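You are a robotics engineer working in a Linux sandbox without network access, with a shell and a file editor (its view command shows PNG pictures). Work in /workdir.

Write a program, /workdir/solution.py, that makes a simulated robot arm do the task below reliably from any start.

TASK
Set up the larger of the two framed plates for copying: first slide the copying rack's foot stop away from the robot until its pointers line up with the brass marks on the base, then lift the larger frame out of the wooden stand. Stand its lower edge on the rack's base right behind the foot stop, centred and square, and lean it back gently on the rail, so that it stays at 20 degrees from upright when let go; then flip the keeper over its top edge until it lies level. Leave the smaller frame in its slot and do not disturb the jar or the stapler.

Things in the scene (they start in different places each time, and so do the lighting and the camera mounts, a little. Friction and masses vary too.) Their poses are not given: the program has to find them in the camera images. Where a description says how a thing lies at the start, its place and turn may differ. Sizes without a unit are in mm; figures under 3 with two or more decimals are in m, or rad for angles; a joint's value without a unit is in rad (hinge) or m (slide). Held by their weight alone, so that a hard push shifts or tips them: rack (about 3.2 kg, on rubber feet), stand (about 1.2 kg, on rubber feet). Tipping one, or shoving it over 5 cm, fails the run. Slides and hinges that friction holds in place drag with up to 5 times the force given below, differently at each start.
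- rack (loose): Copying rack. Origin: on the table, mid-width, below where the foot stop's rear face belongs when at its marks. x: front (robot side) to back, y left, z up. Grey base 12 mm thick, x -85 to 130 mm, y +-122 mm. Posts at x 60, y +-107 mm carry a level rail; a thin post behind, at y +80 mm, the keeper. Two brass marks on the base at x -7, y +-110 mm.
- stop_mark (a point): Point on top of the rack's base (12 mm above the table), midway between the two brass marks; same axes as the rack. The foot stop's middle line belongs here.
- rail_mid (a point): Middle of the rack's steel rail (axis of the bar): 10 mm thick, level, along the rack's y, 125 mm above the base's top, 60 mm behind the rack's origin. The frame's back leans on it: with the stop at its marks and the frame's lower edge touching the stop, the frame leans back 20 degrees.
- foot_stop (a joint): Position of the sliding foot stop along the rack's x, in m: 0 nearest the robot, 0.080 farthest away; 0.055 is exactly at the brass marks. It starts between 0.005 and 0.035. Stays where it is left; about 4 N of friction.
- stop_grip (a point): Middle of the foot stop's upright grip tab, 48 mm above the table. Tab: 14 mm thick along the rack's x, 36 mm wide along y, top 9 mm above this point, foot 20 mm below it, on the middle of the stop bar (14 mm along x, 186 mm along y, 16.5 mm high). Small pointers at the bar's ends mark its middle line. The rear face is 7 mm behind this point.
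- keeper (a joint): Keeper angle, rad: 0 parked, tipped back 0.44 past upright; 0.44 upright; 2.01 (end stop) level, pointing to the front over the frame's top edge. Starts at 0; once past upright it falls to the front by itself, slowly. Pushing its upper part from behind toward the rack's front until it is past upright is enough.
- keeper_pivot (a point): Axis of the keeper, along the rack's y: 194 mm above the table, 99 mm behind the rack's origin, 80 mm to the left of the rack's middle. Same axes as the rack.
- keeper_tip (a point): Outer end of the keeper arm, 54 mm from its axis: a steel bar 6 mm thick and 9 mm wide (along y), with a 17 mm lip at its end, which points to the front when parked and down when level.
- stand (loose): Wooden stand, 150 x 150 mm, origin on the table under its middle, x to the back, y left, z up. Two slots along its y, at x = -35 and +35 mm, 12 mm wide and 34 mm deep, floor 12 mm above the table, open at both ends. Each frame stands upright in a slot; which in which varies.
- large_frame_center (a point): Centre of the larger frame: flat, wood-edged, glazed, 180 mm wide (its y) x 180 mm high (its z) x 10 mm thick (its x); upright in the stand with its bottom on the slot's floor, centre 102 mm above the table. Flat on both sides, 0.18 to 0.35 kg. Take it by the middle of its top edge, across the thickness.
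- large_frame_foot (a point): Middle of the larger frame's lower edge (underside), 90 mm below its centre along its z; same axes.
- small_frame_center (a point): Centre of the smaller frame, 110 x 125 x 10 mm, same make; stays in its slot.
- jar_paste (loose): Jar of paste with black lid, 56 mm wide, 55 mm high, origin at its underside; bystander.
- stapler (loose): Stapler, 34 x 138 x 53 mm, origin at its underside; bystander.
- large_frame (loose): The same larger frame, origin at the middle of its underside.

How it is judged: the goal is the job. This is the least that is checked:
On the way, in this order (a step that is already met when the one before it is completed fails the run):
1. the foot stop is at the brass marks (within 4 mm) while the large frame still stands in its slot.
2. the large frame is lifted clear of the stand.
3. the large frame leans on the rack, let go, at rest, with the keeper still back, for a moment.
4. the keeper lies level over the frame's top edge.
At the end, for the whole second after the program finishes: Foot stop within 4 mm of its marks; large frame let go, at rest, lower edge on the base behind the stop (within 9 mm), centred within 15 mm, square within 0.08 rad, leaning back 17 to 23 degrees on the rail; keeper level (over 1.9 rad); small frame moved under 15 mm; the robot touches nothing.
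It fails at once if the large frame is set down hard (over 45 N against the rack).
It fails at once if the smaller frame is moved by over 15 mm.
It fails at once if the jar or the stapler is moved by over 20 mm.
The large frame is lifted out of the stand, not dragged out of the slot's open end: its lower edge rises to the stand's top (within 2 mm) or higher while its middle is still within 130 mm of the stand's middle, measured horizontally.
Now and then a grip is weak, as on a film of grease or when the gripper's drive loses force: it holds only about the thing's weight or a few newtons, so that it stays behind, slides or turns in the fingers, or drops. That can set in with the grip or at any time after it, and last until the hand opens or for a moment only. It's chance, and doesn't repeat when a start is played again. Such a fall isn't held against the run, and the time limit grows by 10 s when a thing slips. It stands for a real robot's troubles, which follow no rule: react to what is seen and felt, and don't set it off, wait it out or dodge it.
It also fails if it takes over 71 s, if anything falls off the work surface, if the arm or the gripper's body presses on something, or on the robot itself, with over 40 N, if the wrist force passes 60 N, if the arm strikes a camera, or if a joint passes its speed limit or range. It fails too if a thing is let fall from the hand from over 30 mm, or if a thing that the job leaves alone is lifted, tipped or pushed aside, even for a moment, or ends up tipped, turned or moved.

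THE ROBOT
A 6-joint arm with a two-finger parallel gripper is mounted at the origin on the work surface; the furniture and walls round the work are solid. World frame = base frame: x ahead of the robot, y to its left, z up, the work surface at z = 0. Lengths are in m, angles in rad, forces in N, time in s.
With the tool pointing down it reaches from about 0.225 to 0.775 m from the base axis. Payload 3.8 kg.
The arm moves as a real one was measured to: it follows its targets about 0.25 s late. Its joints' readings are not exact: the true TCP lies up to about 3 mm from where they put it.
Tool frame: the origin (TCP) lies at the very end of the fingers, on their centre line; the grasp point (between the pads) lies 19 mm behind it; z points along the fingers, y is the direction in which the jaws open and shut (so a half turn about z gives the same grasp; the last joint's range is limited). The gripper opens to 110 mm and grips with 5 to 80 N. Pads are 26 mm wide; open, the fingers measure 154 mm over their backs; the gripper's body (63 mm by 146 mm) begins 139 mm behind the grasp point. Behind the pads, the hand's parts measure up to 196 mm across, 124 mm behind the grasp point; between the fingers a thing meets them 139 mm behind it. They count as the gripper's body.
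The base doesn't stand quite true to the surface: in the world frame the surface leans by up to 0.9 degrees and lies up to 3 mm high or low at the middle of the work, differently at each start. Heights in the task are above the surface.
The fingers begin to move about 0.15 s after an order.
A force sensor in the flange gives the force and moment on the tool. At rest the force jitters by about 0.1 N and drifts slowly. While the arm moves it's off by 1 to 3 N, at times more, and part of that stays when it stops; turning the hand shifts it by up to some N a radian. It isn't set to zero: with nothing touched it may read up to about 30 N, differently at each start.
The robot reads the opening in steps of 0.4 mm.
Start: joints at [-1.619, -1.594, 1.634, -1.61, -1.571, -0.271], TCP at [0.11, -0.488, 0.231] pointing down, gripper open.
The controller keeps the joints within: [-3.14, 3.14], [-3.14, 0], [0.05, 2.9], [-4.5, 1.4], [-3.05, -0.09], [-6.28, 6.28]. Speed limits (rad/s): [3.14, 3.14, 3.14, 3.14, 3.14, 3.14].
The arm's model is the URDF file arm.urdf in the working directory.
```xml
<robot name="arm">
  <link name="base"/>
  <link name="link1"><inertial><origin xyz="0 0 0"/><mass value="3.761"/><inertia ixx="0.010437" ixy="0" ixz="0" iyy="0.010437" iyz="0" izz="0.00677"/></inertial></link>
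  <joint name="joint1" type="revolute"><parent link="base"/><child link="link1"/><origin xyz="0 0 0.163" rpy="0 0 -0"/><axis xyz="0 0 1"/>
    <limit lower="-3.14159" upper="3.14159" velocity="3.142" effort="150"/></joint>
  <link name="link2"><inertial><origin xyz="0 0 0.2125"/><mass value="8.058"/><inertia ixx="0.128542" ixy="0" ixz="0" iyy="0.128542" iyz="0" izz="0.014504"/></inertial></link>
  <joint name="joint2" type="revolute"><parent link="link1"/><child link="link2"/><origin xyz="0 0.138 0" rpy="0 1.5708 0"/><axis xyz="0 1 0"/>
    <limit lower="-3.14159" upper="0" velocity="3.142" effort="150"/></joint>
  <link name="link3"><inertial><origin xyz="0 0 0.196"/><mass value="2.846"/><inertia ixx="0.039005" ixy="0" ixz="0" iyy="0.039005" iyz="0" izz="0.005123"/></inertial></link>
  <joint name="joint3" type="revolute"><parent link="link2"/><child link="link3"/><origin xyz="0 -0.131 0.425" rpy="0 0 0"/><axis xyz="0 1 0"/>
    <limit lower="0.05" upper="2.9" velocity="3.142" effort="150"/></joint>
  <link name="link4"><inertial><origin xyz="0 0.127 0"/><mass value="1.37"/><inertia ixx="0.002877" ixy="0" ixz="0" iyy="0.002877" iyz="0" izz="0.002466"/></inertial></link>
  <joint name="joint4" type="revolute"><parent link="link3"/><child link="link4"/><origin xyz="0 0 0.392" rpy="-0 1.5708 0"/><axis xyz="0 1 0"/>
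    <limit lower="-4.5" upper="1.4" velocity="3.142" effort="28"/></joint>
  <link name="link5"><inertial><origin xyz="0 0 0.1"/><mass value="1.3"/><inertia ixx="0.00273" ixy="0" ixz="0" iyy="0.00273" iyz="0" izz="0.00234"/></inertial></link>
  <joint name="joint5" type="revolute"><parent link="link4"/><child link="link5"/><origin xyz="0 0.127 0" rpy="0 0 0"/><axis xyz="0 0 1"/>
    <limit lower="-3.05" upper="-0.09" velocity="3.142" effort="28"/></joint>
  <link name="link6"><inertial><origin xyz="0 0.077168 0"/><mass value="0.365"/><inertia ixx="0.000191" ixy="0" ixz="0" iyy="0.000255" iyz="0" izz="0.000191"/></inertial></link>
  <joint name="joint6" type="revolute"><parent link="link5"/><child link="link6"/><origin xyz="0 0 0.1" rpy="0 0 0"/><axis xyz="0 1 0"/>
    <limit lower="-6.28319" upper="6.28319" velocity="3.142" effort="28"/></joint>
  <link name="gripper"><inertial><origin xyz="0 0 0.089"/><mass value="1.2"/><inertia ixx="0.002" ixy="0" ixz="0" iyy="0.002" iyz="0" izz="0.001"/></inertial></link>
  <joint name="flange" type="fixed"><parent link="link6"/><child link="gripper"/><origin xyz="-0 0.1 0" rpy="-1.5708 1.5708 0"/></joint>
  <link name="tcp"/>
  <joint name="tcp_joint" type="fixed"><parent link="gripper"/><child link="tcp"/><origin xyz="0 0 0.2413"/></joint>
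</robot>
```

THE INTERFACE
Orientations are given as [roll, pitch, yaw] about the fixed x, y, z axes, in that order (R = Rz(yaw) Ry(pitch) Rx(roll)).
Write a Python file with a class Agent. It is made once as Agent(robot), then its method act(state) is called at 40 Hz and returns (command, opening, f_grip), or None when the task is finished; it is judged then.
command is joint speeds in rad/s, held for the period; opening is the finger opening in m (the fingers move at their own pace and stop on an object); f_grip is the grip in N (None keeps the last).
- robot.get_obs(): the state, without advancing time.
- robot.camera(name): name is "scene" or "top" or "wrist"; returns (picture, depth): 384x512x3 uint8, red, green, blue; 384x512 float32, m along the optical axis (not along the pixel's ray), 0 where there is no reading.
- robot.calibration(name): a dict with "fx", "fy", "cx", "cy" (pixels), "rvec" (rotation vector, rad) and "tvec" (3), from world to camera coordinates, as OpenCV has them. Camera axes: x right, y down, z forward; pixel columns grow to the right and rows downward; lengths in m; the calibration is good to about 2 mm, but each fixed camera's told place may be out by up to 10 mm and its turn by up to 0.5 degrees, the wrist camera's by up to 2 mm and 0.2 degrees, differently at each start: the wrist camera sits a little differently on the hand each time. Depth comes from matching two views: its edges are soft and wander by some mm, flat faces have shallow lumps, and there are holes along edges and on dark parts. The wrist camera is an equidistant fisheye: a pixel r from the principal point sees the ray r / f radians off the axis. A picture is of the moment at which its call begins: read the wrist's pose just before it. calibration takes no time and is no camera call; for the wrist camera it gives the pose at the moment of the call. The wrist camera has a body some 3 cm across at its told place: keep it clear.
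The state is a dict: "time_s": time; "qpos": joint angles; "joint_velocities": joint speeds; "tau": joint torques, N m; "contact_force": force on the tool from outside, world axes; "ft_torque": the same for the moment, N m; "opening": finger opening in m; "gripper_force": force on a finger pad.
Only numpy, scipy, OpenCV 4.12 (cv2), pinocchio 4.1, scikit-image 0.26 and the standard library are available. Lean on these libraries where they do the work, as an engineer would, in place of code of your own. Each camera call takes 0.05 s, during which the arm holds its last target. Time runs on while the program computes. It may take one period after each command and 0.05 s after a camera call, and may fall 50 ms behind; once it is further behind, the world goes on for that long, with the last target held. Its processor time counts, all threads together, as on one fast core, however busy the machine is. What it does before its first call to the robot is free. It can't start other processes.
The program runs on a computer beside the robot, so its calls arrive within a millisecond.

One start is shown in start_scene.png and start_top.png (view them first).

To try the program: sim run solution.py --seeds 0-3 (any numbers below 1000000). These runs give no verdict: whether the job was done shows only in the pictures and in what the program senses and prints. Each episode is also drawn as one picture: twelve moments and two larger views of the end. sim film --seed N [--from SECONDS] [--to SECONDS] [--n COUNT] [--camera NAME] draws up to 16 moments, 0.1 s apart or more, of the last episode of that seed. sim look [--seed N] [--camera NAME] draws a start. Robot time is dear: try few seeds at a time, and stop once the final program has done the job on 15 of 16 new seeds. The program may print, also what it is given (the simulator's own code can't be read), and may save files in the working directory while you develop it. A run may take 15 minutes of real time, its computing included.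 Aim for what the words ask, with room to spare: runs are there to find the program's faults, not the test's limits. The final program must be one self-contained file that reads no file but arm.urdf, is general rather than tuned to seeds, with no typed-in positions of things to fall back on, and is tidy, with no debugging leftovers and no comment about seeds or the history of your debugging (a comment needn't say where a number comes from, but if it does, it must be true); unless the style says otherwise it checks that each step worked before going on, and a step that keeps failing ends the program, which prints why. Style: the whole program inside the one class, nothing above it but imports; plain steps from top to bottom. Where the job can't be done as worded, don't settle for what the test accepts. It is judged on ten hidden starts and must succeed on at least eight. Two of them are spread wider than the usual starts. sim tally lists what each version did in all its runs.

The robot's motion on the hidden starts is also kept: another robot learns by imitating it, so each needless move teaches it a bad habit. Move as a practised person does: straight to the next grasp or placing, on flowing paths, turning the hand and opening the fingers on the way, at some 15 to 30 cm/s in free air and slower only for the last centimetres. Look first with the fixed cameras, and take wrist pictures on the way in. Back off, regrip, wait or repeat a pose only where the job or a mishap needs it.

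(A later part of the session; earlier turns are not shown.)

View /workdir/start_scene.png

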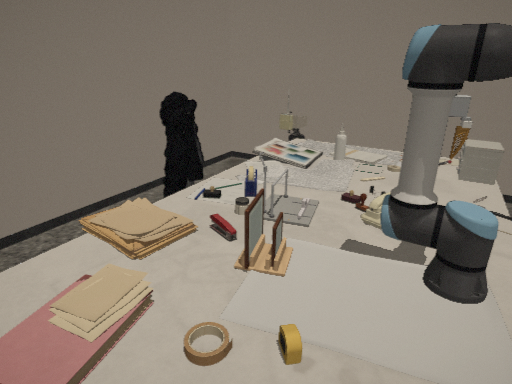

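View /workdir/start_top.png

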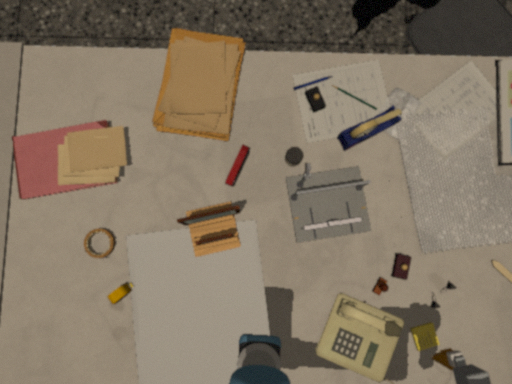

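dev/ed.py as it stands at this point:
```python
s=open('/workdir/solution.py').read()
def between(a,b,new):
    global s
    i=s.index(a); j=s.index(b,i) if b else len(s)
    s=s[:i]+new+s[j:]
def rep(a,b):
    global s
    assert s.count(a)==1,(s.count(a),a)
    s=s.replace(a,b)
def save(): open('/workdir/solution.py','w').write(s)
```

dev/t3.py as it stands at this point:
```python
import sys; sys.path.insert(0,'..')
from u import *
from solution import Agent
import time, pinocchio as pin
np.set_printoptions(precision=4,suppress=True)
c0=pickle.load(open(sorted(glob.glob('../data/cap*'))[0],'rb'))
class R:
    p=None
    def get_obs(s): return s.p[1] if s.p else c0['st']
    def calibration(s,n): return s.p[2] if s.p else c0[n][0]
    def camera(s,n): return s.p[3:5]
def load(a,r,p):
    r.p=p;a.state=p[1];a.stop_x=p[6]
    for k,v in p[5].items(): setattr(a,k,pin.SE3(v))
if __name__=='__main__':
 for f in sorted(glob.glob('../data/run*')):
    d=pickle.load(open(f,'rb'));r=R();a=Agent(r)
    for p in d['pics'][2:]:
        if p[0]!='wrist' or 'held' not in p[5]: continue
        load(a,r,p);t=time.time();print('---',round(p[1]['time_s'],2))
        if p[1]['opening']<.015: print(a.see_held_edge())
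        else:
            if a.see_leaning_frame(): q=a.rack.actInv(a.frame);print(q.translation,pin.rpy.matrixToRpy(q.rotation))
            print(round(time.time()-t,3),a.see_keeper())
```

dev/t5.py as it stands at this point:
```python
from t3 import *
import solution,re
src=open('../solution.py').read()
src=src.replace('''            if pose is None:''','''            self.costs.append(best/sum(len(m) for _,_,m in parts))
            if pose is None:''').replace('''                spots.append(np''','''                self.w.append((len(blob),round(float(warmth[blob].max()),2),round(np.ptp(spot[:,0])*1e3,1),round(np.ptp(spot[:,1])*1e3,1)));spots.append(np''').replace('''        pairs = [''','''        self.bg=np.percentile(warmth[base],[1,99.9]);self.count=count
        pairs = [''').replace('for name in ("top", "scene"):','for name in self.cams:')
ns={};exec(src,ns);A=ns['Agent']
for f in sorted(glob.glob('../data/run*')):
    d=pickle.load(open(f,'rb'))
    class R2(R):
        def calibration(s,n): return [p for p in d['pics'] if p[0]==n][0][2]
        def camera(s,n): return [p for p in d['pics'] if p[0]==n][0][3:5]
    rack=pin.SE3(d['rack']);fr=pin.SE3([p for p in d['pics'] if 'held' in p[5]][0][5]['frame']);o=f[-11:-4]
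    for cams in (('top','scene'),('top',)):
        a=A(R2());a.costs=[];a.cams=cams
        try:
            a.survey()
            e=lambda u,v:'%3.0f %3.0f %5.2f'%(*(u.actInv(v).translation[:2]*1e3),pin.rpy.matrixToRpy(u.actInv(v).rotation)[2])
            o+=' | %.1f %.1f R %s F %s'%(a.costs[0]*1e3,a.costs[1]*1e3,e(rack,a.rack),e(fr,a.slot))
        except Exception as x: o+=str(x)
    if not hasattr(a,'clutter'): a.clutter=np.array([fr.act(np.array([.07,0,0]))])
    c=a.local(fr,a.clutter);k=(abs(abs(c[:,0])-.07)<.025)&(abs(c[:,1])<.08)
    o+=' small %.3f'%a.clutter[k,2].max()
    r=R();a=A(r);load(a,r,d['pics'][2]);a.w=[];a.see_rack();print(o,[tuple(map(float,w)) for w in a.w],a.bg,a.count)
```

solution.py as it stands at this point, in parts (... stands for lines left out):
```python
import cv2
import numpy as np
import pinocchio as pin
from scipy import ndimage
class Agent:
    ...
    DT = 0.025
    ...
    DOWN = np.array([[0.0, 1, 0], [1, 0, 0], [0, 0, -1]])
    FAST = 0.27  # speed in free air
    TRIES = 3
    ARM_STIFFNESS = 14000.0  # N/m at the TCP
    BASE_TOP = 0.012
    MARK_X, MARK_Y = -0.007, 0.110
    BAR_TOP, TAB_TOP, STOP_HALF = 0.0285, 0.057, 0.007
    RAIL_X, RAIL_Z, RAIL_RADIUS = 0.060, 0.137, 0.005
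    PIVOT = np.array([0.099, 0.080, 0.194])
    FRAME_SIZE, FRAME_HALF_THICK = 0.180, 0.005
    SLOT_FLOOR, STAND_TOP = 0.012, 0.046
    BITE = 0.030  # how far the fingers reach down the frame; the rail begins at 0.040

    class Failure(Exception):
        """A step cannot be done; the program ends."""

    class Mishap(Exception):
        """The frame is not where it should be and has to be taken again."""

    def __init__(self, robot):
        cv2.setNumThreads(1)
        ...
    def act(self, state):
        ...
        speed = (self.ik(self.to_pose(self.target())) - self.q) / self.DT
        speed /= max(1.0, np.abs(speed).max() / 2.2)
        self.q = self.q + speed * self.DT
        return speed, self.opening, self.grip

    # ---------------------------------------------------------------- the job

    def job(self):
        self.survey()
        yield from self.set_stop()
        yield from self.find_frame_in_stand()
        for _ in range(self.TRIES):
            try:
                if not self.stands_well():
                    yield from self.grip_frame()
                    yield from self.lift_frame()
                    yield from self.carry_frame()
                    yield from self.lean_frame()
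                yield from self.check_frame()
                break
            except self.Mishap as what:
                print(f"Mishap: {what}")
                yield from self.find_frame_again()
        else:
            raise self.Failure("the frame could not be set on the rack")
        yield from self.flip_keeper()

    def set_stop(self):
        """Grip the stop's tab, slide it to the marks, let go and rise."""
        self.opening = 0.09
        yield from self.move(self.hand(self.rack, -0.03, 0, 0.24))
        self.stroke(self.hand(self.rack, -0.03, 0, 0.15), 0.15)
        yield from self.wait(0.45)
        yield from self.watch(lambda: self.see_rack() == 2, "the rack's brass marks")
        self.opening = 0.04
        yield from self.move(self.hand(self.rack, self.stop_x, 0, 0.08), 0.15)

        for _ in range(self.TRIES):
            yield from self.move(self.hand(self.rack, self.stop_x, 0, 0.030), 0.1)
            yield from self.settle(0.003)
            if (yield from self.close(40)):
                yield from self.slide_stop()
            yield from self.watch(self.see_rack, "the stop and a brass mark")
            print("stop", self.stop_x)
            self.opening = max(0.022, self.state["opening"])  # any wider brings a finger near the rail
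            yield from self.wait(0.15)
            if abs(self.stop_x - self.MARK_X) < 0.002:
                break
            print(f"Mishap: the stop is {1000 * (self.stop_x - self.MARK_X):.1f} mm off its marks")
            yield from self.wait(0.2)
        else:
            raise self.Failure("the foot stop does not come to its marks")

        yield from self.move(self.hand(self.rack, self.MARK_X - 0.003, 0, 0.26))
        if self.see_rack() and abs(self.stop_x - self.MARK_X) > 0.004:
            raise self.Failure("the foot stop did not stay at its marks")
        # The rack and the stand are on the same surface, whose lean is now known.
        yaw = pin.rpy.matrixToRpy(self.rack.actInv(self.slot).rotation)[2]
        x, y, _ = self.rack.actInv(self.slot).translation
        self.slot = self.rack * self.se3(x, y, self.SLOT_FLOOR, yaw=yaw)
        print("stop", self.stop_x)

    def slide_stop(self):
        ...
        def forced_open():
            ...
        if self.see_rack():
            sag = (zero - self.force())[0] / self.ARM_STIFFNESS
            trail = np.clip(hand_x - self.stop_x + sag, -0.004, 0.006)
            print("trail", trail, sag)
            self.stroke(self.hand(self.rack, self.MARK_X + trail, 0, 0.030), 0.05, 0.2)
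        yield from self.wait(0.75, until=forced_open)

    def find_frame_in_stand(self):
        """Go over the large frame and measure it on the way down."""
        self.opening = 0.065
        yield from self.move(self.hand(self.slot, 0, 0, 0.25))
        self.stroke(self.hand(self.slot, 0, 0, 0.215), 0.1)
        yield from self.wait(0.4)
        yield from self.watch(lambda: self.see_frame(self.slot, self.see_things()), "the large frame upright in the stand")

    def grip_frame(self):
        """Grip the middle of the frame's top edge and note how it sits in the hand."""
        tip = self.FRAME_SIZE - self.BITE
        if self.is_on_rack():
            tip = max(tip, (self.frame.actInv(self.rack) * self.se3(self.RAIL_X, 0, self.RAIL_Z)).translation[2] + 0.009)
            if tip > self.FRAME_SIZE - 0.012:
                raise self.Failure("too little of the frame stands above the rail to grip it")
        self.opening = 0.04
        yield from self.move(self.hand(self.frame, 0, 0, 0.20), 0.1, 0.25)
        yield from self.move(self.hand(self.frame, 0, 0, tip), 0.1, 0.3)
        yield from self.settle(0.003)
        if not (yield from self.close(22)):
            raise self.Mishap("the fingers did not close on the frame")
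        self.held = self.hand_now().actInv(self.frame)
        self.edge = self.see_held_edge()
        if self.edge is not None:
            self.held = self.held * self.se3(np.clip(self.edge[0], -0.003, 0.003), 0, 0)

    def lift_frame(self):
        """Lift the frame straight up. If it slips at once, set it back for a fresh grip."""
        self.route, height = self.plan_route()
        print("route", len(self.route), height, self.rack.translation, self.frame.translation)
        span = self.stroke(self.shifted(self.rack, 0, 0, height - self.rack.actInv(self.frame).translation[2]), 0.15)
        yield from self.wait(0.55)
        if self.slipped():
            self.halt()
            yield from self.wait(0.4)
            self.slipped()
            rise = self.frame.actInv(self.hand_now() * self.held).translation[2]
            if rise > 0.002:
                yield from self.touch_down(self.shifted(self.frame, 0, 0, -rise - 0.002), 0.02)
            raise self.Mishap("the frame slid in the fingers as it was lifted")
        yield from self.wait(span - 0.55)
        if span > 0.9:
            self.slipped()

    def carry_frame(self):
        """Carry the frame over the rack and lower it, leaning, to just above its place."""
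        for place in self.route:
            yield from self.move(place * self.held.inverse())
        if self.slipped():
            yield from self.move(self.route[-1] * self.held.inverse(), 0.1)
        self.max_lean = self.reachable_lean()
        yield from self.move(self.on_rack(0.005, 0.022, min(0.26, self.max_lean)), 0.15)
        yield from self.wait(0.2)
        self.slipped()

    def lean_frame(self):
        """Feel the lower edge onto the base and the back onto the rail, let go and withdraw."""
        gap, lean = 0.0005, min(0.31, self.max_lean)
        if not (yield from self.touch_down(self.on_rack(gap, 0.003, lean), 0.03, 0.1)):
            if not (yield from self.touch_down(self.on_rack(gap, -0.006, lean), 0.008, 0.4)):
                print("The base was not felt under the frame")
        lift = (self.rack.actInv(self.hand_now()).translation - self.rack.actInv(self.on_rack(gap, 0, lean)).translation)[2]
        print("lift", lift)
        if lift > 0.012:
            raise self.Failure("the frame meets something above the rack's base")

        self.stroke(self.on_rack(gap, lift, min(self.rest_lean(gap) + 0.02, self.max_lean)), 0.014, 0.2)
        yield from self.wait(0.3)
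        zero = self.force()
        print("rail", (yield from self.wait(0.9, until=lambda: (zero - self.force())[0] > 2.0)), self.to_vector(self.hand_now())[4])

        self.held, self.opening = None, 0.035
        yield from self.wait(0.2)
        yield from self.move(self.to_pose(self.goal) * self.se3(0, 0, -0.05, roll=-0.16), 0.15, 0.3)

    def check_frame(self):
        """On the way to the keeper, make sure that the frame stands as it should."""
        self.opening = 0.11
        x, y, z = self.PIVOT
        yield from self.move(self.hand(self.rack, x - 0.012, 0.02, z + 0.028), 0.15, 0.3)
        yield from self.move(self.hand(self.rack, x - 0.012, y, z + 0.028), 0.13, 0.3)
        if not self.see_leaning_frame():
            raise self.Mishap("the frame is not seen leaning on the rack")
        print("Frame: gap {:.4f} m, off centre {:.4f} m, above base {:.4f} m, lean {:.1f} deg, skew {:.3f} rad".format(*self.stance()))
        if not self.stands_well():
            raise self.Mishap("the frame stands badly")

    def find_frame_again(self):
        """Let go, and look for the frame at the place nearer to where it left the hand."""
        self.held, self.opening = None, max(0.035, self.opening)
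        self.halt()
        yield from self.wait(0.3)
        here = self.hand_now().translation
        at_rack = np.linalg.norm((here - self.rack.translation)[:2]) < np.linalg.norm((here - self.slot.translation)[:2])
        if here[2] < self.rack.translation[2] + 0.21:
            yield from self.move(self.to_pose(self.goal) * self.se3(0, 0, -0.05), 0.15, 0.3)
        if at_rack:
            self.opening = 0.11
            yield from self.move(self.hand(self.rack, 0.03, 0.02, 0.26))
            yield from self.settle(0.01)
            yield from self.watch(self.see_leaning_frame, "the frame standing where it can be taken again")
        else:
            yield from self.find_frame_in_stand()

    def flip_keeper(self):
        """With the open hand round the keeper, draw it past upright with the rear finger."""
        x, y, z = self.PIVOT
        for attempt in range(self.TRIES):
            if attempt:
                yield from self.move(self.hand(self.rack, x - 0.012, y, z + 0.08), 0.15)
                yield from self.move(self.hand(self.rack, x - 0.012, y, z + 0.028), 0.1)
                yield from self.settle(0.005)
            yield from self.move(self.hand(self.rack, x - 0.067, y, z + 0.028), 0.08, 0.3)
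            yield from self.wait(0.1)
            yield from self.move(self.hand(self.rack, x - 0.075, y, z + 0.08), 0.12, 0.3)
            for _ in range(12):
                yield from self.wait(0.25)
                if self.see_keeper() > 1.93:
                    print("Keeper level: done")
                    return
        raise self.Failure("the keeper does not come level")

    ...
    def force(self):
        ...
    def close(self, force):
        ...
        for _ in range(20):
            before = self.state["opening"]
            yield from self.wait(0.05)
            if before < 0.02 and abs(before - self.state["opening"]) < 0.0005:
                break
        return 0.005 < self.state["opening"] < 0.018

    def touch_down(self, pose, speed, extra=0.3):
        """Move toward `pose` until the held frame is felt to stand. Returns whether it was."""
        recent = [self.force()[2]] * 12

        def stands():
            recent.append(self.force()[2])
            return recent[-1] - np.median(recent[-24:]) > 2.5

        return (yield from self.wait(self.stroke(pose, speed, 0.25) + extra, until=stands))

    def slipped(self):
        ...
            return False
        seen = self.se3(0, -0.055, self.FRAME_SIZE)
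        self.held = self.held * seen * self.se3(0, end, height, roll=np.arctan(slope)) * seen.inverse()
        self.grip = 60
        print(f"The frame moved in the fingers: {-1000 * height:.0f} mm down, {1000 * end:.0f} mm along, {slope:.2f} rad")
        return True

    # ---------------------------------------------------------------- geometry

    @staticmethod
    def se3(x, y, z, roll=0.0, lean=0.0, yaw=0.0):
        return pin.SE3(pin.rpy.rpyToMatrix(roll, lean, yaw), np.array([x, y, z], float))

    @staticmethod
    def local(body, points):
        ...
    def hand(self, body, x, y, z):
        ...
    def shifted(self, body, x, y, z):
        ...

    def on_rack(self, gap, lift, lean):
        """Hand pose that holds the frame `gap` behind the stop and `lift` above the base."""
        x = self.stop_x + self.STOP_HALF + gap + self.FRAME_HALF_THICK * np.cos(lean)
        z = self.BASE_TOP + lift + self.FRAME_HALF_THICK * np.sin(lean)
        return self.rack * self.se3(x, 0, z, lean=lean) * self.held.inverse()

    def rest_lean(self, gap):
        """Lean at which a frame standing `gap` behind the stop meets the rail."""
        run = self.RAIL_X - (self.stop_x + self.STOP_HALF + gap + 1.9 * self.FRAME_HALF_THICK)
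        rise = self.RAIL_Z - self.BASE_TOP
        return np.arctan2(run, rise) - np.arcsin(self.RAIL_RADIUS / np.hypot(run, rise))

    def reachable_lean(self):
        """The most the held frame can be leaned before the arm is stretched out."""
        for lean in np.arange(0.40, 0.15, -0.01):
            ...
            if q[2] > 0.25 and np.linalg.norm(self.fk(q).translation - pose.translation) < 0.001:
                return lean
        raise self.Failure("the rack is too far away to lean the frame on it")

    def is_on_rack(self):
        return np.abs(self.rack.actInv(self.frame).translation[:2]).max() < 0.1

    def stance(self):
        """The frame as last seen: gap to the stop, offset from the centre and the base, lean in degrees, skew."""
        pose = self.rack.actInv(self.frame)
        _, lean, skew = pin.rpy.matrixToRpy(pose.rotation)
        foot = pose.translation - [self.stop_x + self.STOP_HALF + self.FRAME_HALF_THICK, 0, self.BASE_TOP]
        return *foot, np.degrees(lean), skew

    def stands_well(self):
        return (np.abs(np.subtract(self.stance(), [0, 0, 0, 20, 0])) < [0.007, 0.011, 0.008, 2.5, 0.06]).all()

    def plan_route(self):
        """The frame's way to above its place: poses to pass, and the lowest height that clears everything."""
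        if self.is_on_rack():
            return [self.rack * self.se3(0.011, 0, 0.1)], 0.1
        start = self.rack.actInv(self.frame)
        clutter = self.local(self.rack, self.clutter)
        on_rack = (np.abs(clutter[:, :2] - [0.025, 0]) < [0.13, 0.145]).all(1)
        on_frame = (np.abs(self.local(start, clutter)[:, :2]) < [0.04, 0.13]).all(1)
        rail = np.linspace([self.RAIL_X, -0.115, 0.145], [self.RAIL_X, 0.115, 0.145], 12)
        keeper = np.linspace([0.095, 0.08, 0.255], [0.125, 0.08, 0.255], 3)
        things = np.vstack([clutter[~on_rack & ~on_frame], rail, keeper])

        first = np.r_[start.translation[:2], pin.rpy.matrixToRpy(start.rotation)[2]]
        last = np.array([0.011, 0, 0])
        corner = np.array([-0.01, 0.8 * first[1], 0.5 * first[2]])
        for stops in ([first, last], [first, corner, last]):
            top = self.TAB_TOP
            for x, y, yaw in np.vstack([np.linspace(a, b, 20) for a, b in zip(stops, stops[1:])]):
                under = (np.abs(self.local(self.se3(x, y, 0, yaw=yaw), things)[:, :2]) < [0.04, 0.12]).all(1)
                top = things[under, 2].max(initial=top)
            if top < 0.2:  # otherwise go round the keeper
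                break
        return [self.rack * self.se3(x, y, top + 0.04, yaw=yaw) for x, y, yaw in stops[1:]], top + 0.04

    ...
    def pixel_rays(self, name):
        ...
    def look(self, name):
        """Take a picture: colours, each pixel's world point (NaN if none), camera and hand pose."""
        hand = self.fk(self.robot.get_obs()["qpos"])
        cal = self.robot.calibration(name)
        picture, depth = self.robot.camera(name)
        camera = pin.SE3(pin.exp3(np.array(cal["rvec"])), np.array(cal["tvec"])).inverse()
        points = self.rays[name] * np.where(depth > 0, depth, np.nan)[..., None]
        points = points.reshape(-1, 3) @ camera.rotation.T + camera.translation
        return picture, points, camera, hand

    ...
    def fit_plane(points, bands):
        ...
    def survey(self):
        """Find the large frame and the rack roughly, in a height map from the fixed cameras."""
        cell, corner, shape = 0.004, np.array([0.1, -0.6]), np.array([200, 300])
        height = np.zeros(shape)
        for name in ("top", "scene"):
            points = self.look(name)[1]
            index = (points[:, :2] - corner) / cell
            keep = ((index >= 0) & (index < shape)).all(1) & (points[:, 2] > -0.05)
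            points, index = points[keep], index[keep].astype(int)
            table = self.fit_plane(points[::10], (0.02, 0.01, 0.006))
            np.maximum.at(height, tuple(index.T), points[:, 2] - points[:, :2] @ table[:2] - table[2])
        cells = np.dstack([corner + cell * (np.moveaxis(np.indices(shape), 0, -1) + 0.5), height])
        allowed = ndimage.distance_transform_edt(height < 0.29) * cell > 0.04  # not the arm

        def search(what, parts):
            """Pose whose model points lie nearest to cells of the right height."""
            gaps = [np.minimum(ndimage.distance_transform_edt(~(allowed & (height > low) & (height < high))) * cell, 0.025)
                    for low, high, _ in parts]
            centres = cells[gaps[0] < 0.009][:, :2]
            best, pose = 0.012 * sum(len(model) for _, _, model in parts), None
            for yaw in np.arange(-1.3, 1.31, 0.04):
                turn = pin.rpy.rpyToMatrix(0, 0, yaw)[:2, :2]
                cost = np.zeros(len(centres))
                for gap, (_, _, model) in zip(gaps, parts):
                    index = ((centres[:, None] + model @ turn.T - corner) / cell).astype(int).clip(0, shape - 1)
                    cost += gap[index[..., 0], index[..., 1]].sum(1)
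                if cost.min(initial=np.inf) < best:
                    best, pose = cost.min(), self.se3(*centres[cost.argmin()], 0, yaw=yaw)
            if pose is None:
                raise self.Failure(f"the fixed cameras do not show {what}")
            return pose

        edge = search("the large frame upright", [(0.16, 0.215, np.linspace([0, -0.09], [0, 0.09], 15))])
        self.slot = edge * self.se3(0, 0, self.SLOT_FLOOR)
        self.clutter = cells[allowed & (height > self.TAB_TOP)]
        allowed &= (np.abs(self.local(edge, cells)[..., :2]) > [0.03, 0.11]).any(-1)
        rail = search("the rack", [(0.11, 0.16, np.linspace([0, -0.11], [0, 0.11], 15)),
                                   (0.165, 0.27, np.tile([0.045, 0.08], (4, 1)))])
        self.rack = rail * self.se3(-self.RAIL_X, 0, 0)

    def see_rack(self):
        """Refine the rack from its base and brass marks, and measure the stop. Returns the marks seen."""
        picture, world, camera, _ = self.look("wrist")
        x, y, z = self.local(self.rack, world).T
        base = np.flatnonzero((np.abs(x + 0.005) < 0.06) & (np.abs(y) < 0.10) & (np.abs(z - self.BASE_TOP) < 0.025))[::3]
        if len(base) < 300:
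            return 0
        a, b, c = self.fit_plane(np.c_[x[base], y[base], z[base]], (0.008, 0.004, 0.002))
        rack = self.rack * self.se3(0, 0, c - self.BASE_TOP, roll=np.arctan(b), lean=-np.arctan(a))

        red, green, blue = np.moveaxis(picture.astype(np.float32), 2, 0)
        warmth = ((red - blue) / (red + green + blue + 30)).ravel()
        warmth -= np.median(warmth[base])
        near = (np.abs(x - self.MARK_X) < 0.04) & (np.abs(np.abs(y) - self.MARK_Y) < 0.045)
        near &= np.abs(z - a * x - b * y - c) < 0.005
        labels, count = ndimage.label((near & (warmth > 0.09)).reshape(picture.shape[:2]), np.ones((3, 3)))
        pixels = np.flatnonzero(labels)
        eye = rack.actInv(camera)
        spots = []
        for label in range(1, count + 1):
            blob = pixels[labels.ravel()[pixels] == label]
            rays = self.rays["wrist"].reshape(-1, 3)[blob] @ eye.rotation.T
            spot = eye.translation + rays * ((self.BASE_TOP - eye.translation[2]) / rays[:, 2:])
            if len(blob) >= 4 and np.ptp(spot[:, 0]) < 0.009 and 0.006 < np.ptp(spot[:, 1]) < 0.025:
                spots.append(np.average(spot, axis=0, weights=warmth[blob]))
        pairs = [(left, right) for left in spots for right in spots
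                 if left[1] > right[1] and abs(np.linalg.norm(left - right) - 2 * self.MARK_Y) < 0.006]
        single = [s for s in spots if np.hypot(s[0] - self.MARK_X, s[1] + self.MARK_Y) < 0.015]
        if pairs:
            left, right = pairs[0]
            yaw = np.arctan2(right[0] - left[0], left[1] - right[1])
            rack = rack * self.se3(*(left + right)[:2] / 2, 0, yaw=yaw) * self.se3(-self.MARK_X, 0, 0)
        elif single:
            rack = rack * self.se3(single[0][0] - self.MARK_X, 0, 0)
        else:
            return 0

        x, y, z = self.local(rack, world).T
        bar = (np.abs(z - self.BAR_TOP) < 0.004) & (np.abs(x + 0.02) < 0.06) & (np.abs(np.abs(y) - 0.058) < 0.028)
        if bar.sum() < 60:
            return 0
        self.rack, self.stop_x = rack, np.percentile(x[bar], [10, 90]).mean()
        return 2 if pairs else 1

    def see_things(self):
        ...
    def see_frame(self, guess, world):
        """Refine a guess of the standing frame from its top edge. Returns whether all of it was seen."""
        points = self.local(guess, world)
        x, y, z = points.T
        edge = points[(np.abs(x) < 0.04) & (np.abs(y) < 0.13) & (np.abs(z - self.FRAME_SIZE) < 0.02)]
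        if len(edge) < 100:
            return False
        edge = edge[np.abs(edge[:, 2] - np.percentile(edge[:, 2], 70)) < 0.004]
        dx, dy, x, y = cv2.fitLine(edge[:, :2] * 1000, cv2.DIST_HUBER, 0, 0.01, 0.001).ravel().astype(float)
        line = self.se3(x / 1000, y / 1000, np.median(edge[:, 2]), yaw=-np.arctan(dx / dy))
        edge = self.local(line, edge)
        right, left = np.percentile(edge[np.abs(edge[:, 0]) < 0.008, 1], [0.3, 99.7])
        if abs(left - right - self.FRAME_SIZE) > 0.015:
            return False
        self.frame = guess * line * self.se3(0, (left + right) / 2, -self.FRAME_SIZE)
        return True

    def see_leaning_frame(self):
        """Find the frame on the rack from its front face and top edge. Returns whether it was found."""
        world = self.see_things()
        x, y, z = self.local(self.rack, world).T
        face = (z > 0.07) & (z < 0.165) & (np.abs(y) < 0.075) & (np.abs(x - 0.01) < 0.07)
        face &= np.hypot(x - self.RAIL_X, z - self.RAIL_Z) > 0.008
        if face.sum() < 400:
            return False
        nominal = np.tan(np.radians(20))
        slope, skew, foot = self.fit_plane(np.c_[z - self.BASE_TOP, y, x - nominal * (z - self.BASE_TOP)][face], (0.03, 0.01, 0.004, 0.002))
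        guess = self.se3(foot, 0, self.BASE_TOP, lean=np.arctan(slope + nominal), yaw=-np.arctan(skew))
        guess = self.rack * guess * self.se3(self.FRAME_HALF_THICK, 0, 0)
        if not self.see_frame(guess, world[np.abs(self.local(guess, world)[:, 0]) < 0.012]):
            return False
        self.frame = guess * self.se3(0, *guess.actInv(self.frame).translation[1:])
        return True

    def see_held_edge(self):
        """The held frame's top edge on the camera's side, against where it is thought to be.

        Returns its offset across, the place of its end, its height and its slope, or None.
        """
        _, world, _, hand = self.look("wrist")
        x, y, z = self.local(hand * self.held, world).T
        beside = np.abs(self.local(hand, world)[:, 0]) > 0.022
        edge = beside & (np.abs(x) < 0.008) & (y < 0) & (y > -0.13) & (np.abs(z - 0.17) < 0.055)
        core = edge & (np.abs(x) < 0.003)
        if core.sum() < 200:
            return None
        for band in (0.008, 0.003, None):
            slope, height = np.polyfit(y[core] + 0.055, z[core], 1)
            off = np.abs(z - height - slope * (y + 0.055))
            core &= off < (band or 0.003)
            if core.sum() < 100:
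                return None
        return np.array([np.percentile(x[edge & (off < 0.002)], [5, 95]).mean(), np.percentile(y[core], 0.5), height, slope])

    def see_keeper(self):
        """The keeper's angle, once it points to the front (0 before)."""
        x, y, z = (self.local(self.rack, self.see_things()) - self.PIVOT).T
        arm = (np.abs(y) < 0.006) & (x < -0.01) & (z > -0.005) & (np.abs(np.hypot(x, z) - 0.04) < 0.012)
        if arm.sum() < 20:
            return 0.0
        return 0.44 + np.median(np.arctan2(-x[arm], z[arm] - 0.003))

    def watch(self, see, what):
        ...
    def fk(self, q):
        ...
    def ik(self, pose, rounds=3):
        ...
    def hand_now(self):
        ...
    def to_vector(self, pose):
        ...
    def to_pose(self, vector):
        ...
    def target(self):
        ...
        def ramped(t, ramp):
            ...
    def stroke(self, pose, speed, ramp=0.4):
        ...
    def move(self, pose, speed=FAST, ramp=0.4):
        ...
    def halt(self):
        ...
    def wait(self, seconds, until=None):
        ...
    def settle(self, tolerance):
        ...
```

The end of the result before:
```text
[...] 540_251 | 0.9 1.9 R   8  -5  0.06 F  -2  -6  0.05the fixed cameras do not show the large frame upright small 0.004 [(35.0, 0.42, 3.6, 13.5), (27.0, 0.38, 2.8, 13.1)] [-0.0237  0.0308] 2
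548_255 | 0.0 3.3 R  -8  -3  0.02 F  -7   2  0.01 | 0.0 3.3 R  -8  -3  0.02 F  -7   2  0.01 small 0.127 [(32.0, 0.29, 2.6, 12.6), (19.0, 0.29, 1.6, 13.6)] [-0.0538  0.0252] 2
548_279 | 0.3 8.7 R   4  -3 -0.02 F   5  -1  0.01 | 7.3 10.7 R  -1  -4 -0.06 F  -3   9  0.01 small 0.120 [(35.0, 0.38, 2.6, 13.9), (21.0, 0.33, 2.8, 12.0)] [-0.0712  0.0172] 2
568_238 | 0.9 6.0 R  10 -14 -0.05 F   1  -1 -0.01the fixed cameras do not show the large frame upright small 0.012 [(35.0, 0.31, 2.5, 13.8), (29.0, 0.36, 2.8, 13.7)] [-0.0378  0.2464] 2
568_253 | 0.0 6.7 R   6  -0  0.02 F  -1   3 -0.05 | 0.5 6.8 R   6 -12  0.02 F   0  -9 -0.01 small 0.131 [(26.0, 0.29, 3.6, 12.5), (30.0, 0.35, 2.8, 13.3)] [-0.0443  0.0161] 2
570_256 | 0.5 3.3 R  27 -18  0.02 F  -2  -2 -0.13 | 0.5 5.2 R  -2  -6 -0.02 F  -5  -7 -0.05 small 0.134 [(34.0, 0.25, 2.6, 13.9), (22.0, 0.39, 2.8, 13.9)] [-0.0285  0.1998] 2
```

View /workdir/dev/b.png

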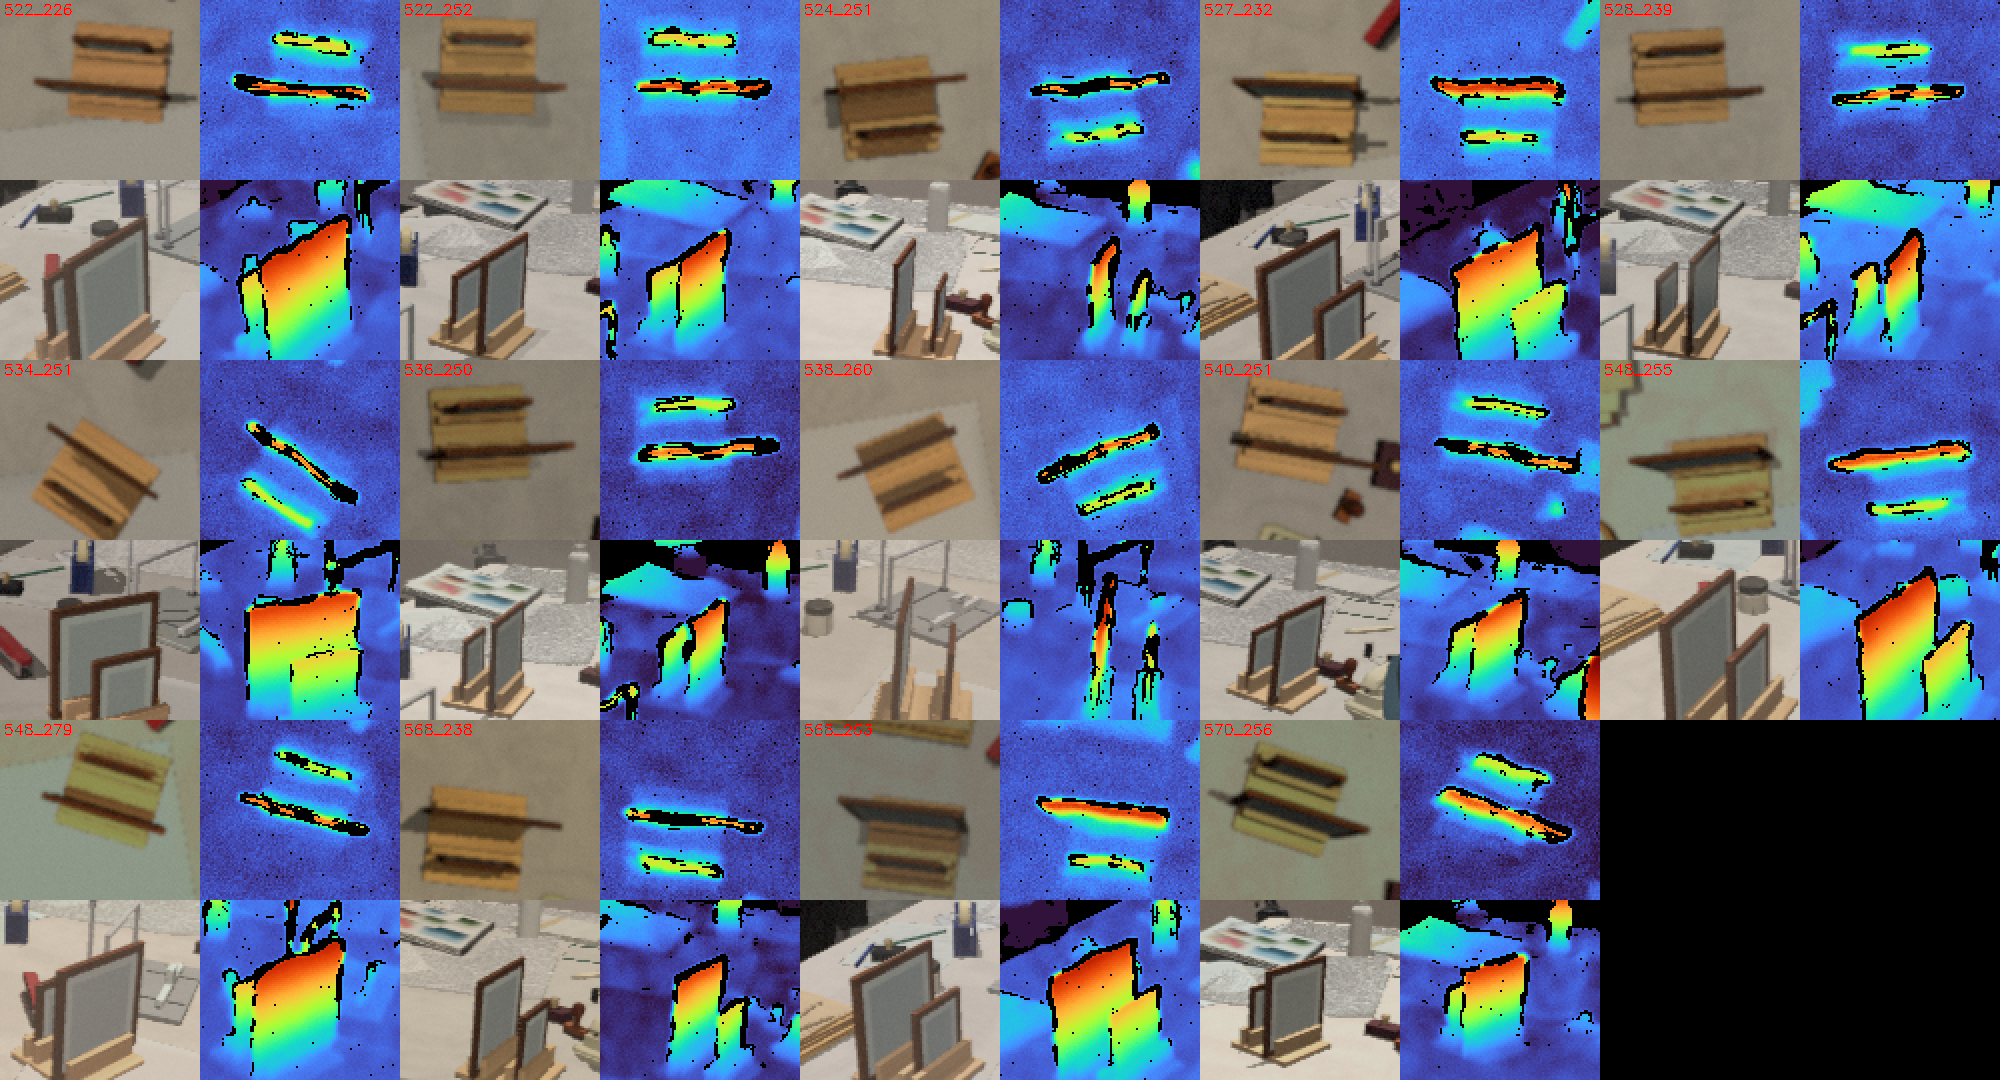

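```bash
cd /workdir/dev; cat > edit4.py <<'E'
from ed import *
rep('BITE = 0.030','BITE = 0.034')
between('    def job(self):','    def set_stop','''    def job(self):
        self.survey()
        yield from self.set_stop()
        yield from self.find_frame_in_stand()
        for _ in range(self.TRIES):
            try:
                if not self.stands_well():
                    yield from self.take_frame()
                    yield from self.carry_frame()
                    yield from self.stand_frame()
                    yield from self.lean_frame()
                yield from self.check_frame()
                break
            except self.Mishap as what:
                print(f"Mishap: {what}")
                yield from self.find_frame_again()
        else:
            raise self.Failure("the frame could not be set on the rack")
        yield from self.flip_keeper()
        yield from self.check_result()

''')
between('    def find_frame_in_stand','    def check_frame','''    def find_frame_in_stand(self):
        """Go over the large frame and measure it on the way down."""
        def whole_edge_seen():
            seen = self.see_frame(self.frame, self.see_things())
            if not seen:
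                self.stroke(self.hand(self.frame, 0, 0.02, 0.225), 0.1)
            return seen

        self.frame, self.opening = self.slot, 0.08
        yield from self.move(self.hand(self.frame, 0, 0.02, 0.25))  # a little left: the camera is on the right
        self.stroke(self.hand(self.frame, 0, 0.02, 0.225), 0.1)
        yield from self.wait(0.35)
        yield from self.watch(whole_edge_seen, "the large frame upright in the stand")

    def take_frame(self):
        """Grip the middle of the top edge and lift. If the frame slips at once, set it back and grip afresh."""
        tip = self.FRAME_SIZE - self.BITE
        if self.is_on_rack():
            rail = self.frame.actInv(self.rack * self.se3(self.RAIL_X, 0, self.RAIL_Z))
            tip = max(tip, rail.translation[2] + 0.009)
            if tip > self.FRAME_SIZE - 0.012:
                raise self.Failure("too little of the frame stands above the rail to grip it")
        self.route, height = self.plan_route()
        print("route", len(self.route), height, self.rack.translation, self.frame.translation)
        self.opening = 0.04
        yield from self.move(self.hand(self.frame, 0, 0, 0.20), 0.12, 0.3)

        for _ in range(self.TRIES):
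            yield from self.move(self.hand(self.frame, 0, 0, tip), 0.1, 0.3)
            yield from self.settle(0.004)
            if not (yield from self.close(22)):
                raise self.Mishap("the fingers did not close on the frame")
            self.held = self.hand_now().actInv(self.frame)
            lift = height - self.rack.actInv(self.frame).translation[2]
            span = self.stroke(self.shifted(self.rack, 0, 0, lift), 0.15)
            yield from self.wait(0.55)  # the lower edge is up, but not yet out of the slot
            if not self.slipped():
                break
            self.halt()
            yield from self.wait(0.4)
            self.slipped()
            _, along, rise = self.frame.actInv(self.hand_now() * self.held).translation
            if rise > 0.002:
                yield from self.touch_down(self.shifted(self.rack, 0, 0, -rise - 0.002), 0.02, 0.3)
            self.frame = self.frame * self.se3(0, along, 0)
            self.held, self.opening = None, 0.03
            yield from self.wait(0.25)
        else:
            raise self.Failure("the frame keeps slipping as it is lifted")
        yield from self.wait(span - 0.55)
        if span > 0.9:
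            self.slipped()

    def carry_frame(self):
        """Carry the frame over the rack and lower it, leaning, to just above its place."""
        for place in self.route:
            yield from self.move(place * self.held.inverse())
        if self.slipped():
            yield from self.move(self.route[-1] * self.held.inverse(), 0.1)
        self.max_lean = self.reachable_lean()
        yield from self.move(self.on_rack(0.005, 0.020, min(0.26, self.max_lean)), 0.15)
        yield from self.wait(0.15)
        if self.slipped():
            self.halt()

    def stand_frame(self):
        """Feel the lower edge down onto the base, right behind the stop."""
        lean = min(0.31, self.max_lean)
        for _ in range(self.TRIES):
            if not (yield from self.touch_down(self.on_rack(self.GAP, 0.003, lean), 0.028, 0.05)):
                yield from self.touch_down(self.on_rack(self.GAP, -0.004, lean), 0.009, 0.4)
            print("lift", self.foot_height())
            if self.foot_height() < 0.003 or (self.slipped() and self.foot_height() < 0.003):
                return
            print(f"Mishap: a touch {1000 * self.foot_height():.0f} mm above the base")
            yield from self.move(self.on_rack(0.005, self.foot_height() + 0.003, min(0.28, lean)), 0.03, 0.25)
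            yield from self.wait(0.3)
        raise self.Failure("the frame's lower edge does not reach the rack's base")

    def lean_frame(self):
        """Tip the frame about its lower edge until the rail is felt, let go and withdraw."""
        lean = min(self.rest_lean() + 0.02, self.max_lean)
        span = self.stroke(self.on_rack(self.GAP, self.foot_height(), lean), 0.014, 0.2)
        yield from self.wait(0.3)
        zero = self.force()
        print("rail", (yield from self.wait(span + 0.3, until=lambda: (zero - self.force())[0] > 2.0)))
        self.held, self.opening = None, 0.035
        yield from self.wait(0.2)
        yield from self.withdraw()

    def withdraw(self):
        """Draw the open fingers off the frame, turning them toward upright."""
        yield from self.move(self.to_pose(self.goal) * self.se3(0, 0, -0.055, roll=-0.45 * self.goal[4]), 0.15, 0.3)

''')
rep('''        print("Frame: gap {:.4f} m, off centre {:.4f} m, above base {:.4f} m, lean {:.1f} deg, skew {:.3f} rad".format(*self.stance()))
        if not self.stands_well():
            raise self.Mishap("the frame stands badly")
''','''        if not self.stands_well():
            raise self.Mishap(f"the frame stands badly: {self.describe_stance()}")
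''')
rep('''            yield from self.move(self.to_pose(self.goal) * self.se3(0, 0, -0.05), 0.15, 0.3)
''','''            yield from self.withdraw()
''')
rep('''self.hand(self.rack, x - 0.075, y, z + 0.08), 0.12, 0.3)
            for _ in range(12):
                yield from self.wait(0.25)
                if self.see_keeper() > 1.93:
                    print("Keeper level: done")
                    return
        raise self.Failure("the keeper does not come level")
''','''self.hand(self.rack, x - 0.075, y - 0.02, z + 0.08), 0.12, 0.3)
            for _ in range(12):
                yield from self.wait(0.25)
                if self.see_keeper() > 1.95:
                    return
            print("Mishap: the keeper has not come level")
        raise self.Failure("the keeper does not come level")

    def check_result(self):
        yield from self.watch(self.see_leaning_frame, "the frame on the rack at the end")
        self.see_rack()
        result = f"stop {1000 * (self.stop_x - self.MARK_X):+.1f} mm from its marks, {self.describe_stance()}"
        if abs(self.stop_x - self.MARK_X) > 0.004 or not self.stands_well():
            raise self.Failure(f"something has shifted: {result}")
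        print(f"Done: keeper level, {result}")
''')
between('    def touch_down','    # ---------------------------------------------------------------- geometry','''    def touch_down(self, pose, speed, linger):
        """Move toward `pose` until the held frame is felt to stand. Returns whether it was."""
        recent = [self.force()[2]] * 4

        def stands():
            recent.append(self.force()[2])
            return recent[-1] - np.median(recent[-24:]) > 2.8

        return (yield from self.wait(self.stroke(pose, speed, 0.25) + linger, until=stands))

    def slipped(self):
        """Look at the held frame. If it has moved in the fingers, note where to and grip harder."""
        edge = self.see_held_edge()
        if edge is None:
            return False
        across, along, up, slope = edge
        if abs(along) < 0.006 and abs(up) < 0.003 and abs(slope) < 0.04:
            self.held = self.held * self.se3(across, 0, 0)
            return False
        self.held = self.held * self.EDGE_SEEN * self.se3(across, along, up, roll=np.arctan(slope)) * self.EDGE_SEEN.inverse()
        self.grip = 50
        print(f"Mishap: the frame moved in the fingers: {-1000 * up:.0f} mm down, {1000 * along:.0f} mm along, {slope:.2f} rad")
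        return True

''')
rep('''
    class Failure''','''    GAP = 0.0005  # aimed at between the stop and the frame
    EDGE_SEEN = pin.SE3(np.eye(3), np.array([0, -0.055, FRAME_SIZE]))  # the held top edge, below the camera

    class Failure''')
rep('''    def rest_lean(self, gap):
        """Lean at which a frame standing `gap` behind the stop meets the rail."""
        run = self.RAIL_X - (self.stop_x + self.STOP_HALF + gap + 1.9 * self.FRAME_HALF_THICK)
''','''    def foot_height(self):
        """Height of the held frame's lowest edge above the rack's base."""
        rear_edge = self.hand_now() * self.held * self.se3(self.FRAME_HALF_THICK, 0, 0)
        return self.rack.actInv(rear_edge).translation[2] - self.BASE_TOP

    def rest_lean(self):
        """Lean at which the frame, standing behind the stop, meets the rail."""
        run = self.RAIL_X - (self.stop_x + self.STOP_HALF + self.GAP + 2 * self.FRAME_HALF_THICK * np.cos(self.LEAN))
''')
rep('''    GAP = 0.0005''','''    LEAN = np.radians(20)
    GAP = 0.0005''')
rep('nominal = np.tan(np.radians(20))','nominal = np.tan(self.LEAN)')
between('    def stance(self)','    def plan_route','''    def stance(self):
        """The frame as last seen: gap to the stop, offset from the centre and from the base, lean, skew."""
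        pose = self.rack.actInv(self.frame)
        _, lean, skew = pin.rpy.matrixToRpy(pose.rotation)
        foot = pose.translation - [self.stop_x + self.STOP_HALF + self.FRAME_HALF_THICK, 0, self.BASE_TOP]
        return np.r_[foot, lean, skew]

    def stands_well(self):
        return (np.abs(self.stance() - [0, 0, 0, self.LEAN, 0]) < [0.007, 0.011, 0.008, np.radians(2.5), 0.06]).all()

    def describe_stance(self):
        gap, side, _, lean, skew = self.stance()
        return (f"frame {1000 * gap:.1f} mm behind the stop, {1000 * side:+.1f} mm off centre, "
                f"leaning {np.degrees(lean):.1f} deg, skew {skew:+.3f} rad")

''')
rep('''        camera = pin.SE3(pin.exp3''','''        if name == "top":  # thin upright things read as holes from above: fill in the nearest rim
            nearest = cv2.erode(np.where(depth > 0, depth, np.float32(9)), np.ones((5, 5), np.uint8))
            depth = np.where(depth > 0, depth, nearest)
        camera = pin.SE3(pin.exp3''')
rep('''        height = np.zeros(shape)
        for name in ("top", "scene"):''','''        maps = {"top": np.zeros(shape), "scene": np.zeros(shape)}
        for name, height in maps.items():''')
rep('''        cells = np.dstack([corner + cell * (np.moveaxis(np.indices(shape), 0, -1) + 0.5), height])
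''','''        height = np.maximum(maps["top"], maps["scene"])
        cells = np.dstack([corner + cell * (np.moveaxis(np.indices(shape), 0, -1) + 0.5), maps["top"]])
''')
rep('cells[allowed & (height > self.TAB_TOP)]','cells[allowed & (maps["top"] > self.TAB_TOP)]')
rep('0.012 * sum(','0.015 * sum(')
rep('(0.16, 0.215,','(0.152, 0.215,')
rep('(0.11, 0.16,','(0.10, 0.16,')
rep('(0.165, 0.27,','(0.155, 0.27,')
rep('''        self.rack, self.stop_x = rack, np.percentile(x[bar], [10, 90]).mean()
''','''        bar &= np.abs(x - np.median(x[bar])) < 0.010
        self.rack, self.stop_x = rack, np.percentile(x[bar], [10, 90]).mean()
''')
rep('''        if abs(left - right - self.FRAME_SIZE) > 0.015:
            return False
        self.frame = guess * line * self.se3(0, (left + right) / 2, -self.FRAME_SIZE)
        return True
''','''        self.frame = guess * line * self.se3(0, (left + right) / 2, -self.FRAME_SIZE)
        return abs(left - right - self.FRAME_SIZE) < 0.013
''')
between('    def see_held_edge','    def see_keeper','''    def see_held_edge(self):
        """Offset of the held frame's top edge from where it is thought to be: across, along, up, slope."""
        _, world, _, hand = self.look("wrist")
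        x, y, z = self.local(hand * self.held * self.EDGE_SEEN, world).T
        beside_fingers = self.local(hand, world)[:, 0] < -0.022
        edge = beside_fingers & (np.abs(x) < 0.008) & (np.abs(y) < 0.075) & (z > -0.06) & (z < 0.045)
        core = edge & (np.abs(x) < 0.003)
        for band in (0.02, 0.008, 0.003, 0.003):
            if core.sum() < 100:
                return None
            slope, up = np.polyfit(y[core], z[core], 1)
            off = np.abs(z - up - slope * y)
            core = edge & (np.abs(x) < 0.003) & (off < band)
        end = np.percentile(y[core], 0.5) - 0.002  # depth rounds the corner off
        along = end * np.hypot(1, slope) + self.FRAME_SIZE / 2 + self.EDGE_SEEN.translation[1]
        return np.percentile(x[edge & (off < 0.003)], [5, 95]).mean(), along, up, slope

''')
save()
E
python3 edit4.py; sed -i "s/\.replace('for name in (\"top\", \"scene\"):','for name in self.cams:')/.replace('for name, height in maps.items():','for name, height in [(n,maps[n]) for n in self.cams]:')/" t5.py; python3 t5.py | cut -c1-110; cat > t6.py <<'E'
from t3 import *
for f in sorted(glob.glob('../data/run*')):
    d=pickle.load(open(f,'rb'));r=R();a=Agent(r);o=[]
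    for p in d['pics'][2:]:
        if p[0]=='wrist' and 'held' in p[5] and p[1]['opening']<.015:
            load(a,r,p);o.append(a.see_held_edge())
    p=[p for p in d['pics'] if p[0]=='wrist'][-1];load(a,r,p);s=a.stop_x
    print(f[-11:-4],np.abs(o[1:]).max(0),a.see_leaning_frame(),a.see_rack(),round((a.stop_x-s)*1e3,1),a.describe_stance())
E
python3 t6.py
```

```text
522_226 | 0.0 0.6 R   6  -7  0.00 F -11  -8 -0.02 | 0.6 0.6 R   6  -7  0.00 F   6 -14  0.06 small 0.131 [(35.0
522_252 | 0.0 0.0 R   8   4  0.03 F   1   3  0.03 | 0.0 0.4 R  11  13 -0.05 F   5   4  0.11 small 0.128 [(32.0
524_251 | 1.6 0.4 R  13   7 -0.06 F  -7  -7 -0.03 | 4.7 0.6 R  13   7 -0.06 F  10  -1 -0.03 small 0.124 [(26.0
527_232 | 0.0 0.2 R   9   1 -0.03 F   6  -6 -0.04 | 0.0 0.2 R   9   1 -0.03 F   6  -2 -0.04 small 0.126 [(36.0
528_239 | 0.3 0.2 R  -0  -6  0.02 F  -5   8 -0.03 | 0.8 0.4 R   2   9 -0.02 F  -5   8 -0.03 small 0.122 [(32.0
534_251 | 0.5 0.2 R -13  -2 -0.04 F  -6  -7 -0.01 | 3.1 0.2 R -13  -2 -0.04 F -14  -3 -0.13 small 0.126 [(32.0
536_250 | 0.5 0.2 R   3  -6  0.04 F   1  -8 -0.11 | 1.2 0.4 R  -1  -4 -0.00 F   1   4 -0.11 small 0.131 [(34.0
538_260 | 0.5 0.4 R  -0  -3  0.03 F  -6  -0  0.00 | 1.3 0.4 R  -0  -3  0.03 F  -1   2 -0.08 small 0.123 [(32.0
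540_251 | 0.0 0.0 R  -0 -10  0.02 F  -2  -6  0.05 | 2.7 0.2 R  -8 -10  0.02 F  -3 -22  0.09 small 0.124 [(35.0
548_255 | 0.0 0.2 R  -3  -4 -0.02 F  -7   6 -0.03 | 0.0 0.2 R  -3  -4 -0.02 F  -7   6 -0.03 small 0.128 [(32.0
548_279 | 0.3 3.1 R  -1  -8 -0.06 F   5  -1  0.01 | 3.4 3.1 R  -1  -8 -0.06 F  -7   8  0.01 small 0.120 [(35.0
568_238 | 0.9 0.4 R  -6  11 -0.01 F   1  -1 -0.01 | 5.4 0.4 R  -6  11 -0.01 F  -8   6  0.03 small 0.128 [(35.0
568_253 | 0.0 0.2 R   2  -8  0.02 F  -1   3 -0.05 | 0.0 0.2 R   2  -8  0.02 F  -1   3 -0.05 small 0.131 [(26.0
570_256 | 0.0 0.2 R   1  -1 -0.02 F  -2  -2 -0.13 | 0.0 0.2 R   1  -1 -0.02 F  -2  -2 -0.13 small 0.134 [(34.0
522_226 [0.0006 0.0006 0.0003 0.0006] True 2 0.8 frame 1.8 mm behind the stop, -0.1 mm off centre, leaning 20.2 deg, skew -0.002 rad
522_252 [0.     0.0005 0.0001 0.0015] True 2 1.5 frame -1.6 mm behind the stop, +1.0 mm off centre, leaning 19.9 deg, skew -0.005 rad
524_251 [0.0002 0.001  0.0007 0.0028] True 2 0.5 frame 0.2 mm behind the stop, +1.4 mm off centre, leaning 20.4 deg, skew -0.007 rad
527_232 [0.     0.0012 0.0004 0.0023] True 2 3.0 frame -2.4 mm behind the stop, +1.5 mm off centre, leaning 19.7 deg, skew -0.003 rad
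528_239 [0.0001 0.0007 0.     0.0016] True 2 1.6 frame -1.5 mm behind the stop, +0.2 mm off centre, leaning 20.9 deg, skew -0.004 rad
534_251 [0.0002 0.0016 0.0001 0.0045] True 2 0.6 frame 0.2 mm behind the stop, +0.2 mm off centre, leaning 19.4 deg, skew +0.000 rad
536_250 [0.     0.0007 0.0002 0.003 ] True 2 0.6 frame -0.8 mm behind the stop, +1.3 mm off centre, leaning 19.7 deg, skew -0.007 rad
538_260 [0.0001 0.0014 0.0044 0.0029] True 2 1.5 frame -1.0 mm behind the stop, +1.8 mm off centre, leaning 20.9 deg, skew +0.000 rad
540_251 [0.0001 0.0005 0.0005 0.0038] True 2 0.4 frame 2.2 mm behind the stop, +0.1 mm off centre, leaning 20.2 deg, skew -0.005 rad
548_255 [0.0001 0.0015 0.0008 0.0025] False 2 0.5 frame -2.5 mm behind the stop, -4.3 mm off centre, leaning 20.6 deg, skew -0.000 rad
548_279 [0.0001 0.0016 0.0006 0.0032] True 2 2.8 frame -2.7 mm behind the stop, -0.7 mm off centre, leaning 20.6 deg, skew -0.002 rad
568_238 [0.0002 0.0007 0.0004 0.0017] True 2 0.7 frame -0.6 mm behind the stop, +1.2 mm off centre, leaning 20.7 deg, skew +0.001 rad
568_253 [0.0002 0.0007 0.0004 0.0019] True 2 1.5 frame -1.2 mm behind the stop, +0.5 mm off centre, leaning 20.1 deg, skew -0.005 rad
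570_256 [0.0002 0.0004 0.0008 0.0015] True 2 1.6 frame -0.8 mm behind the stop, +0.4 mm off centre, leaning 20.2 deg, skew -0.001 rad
```

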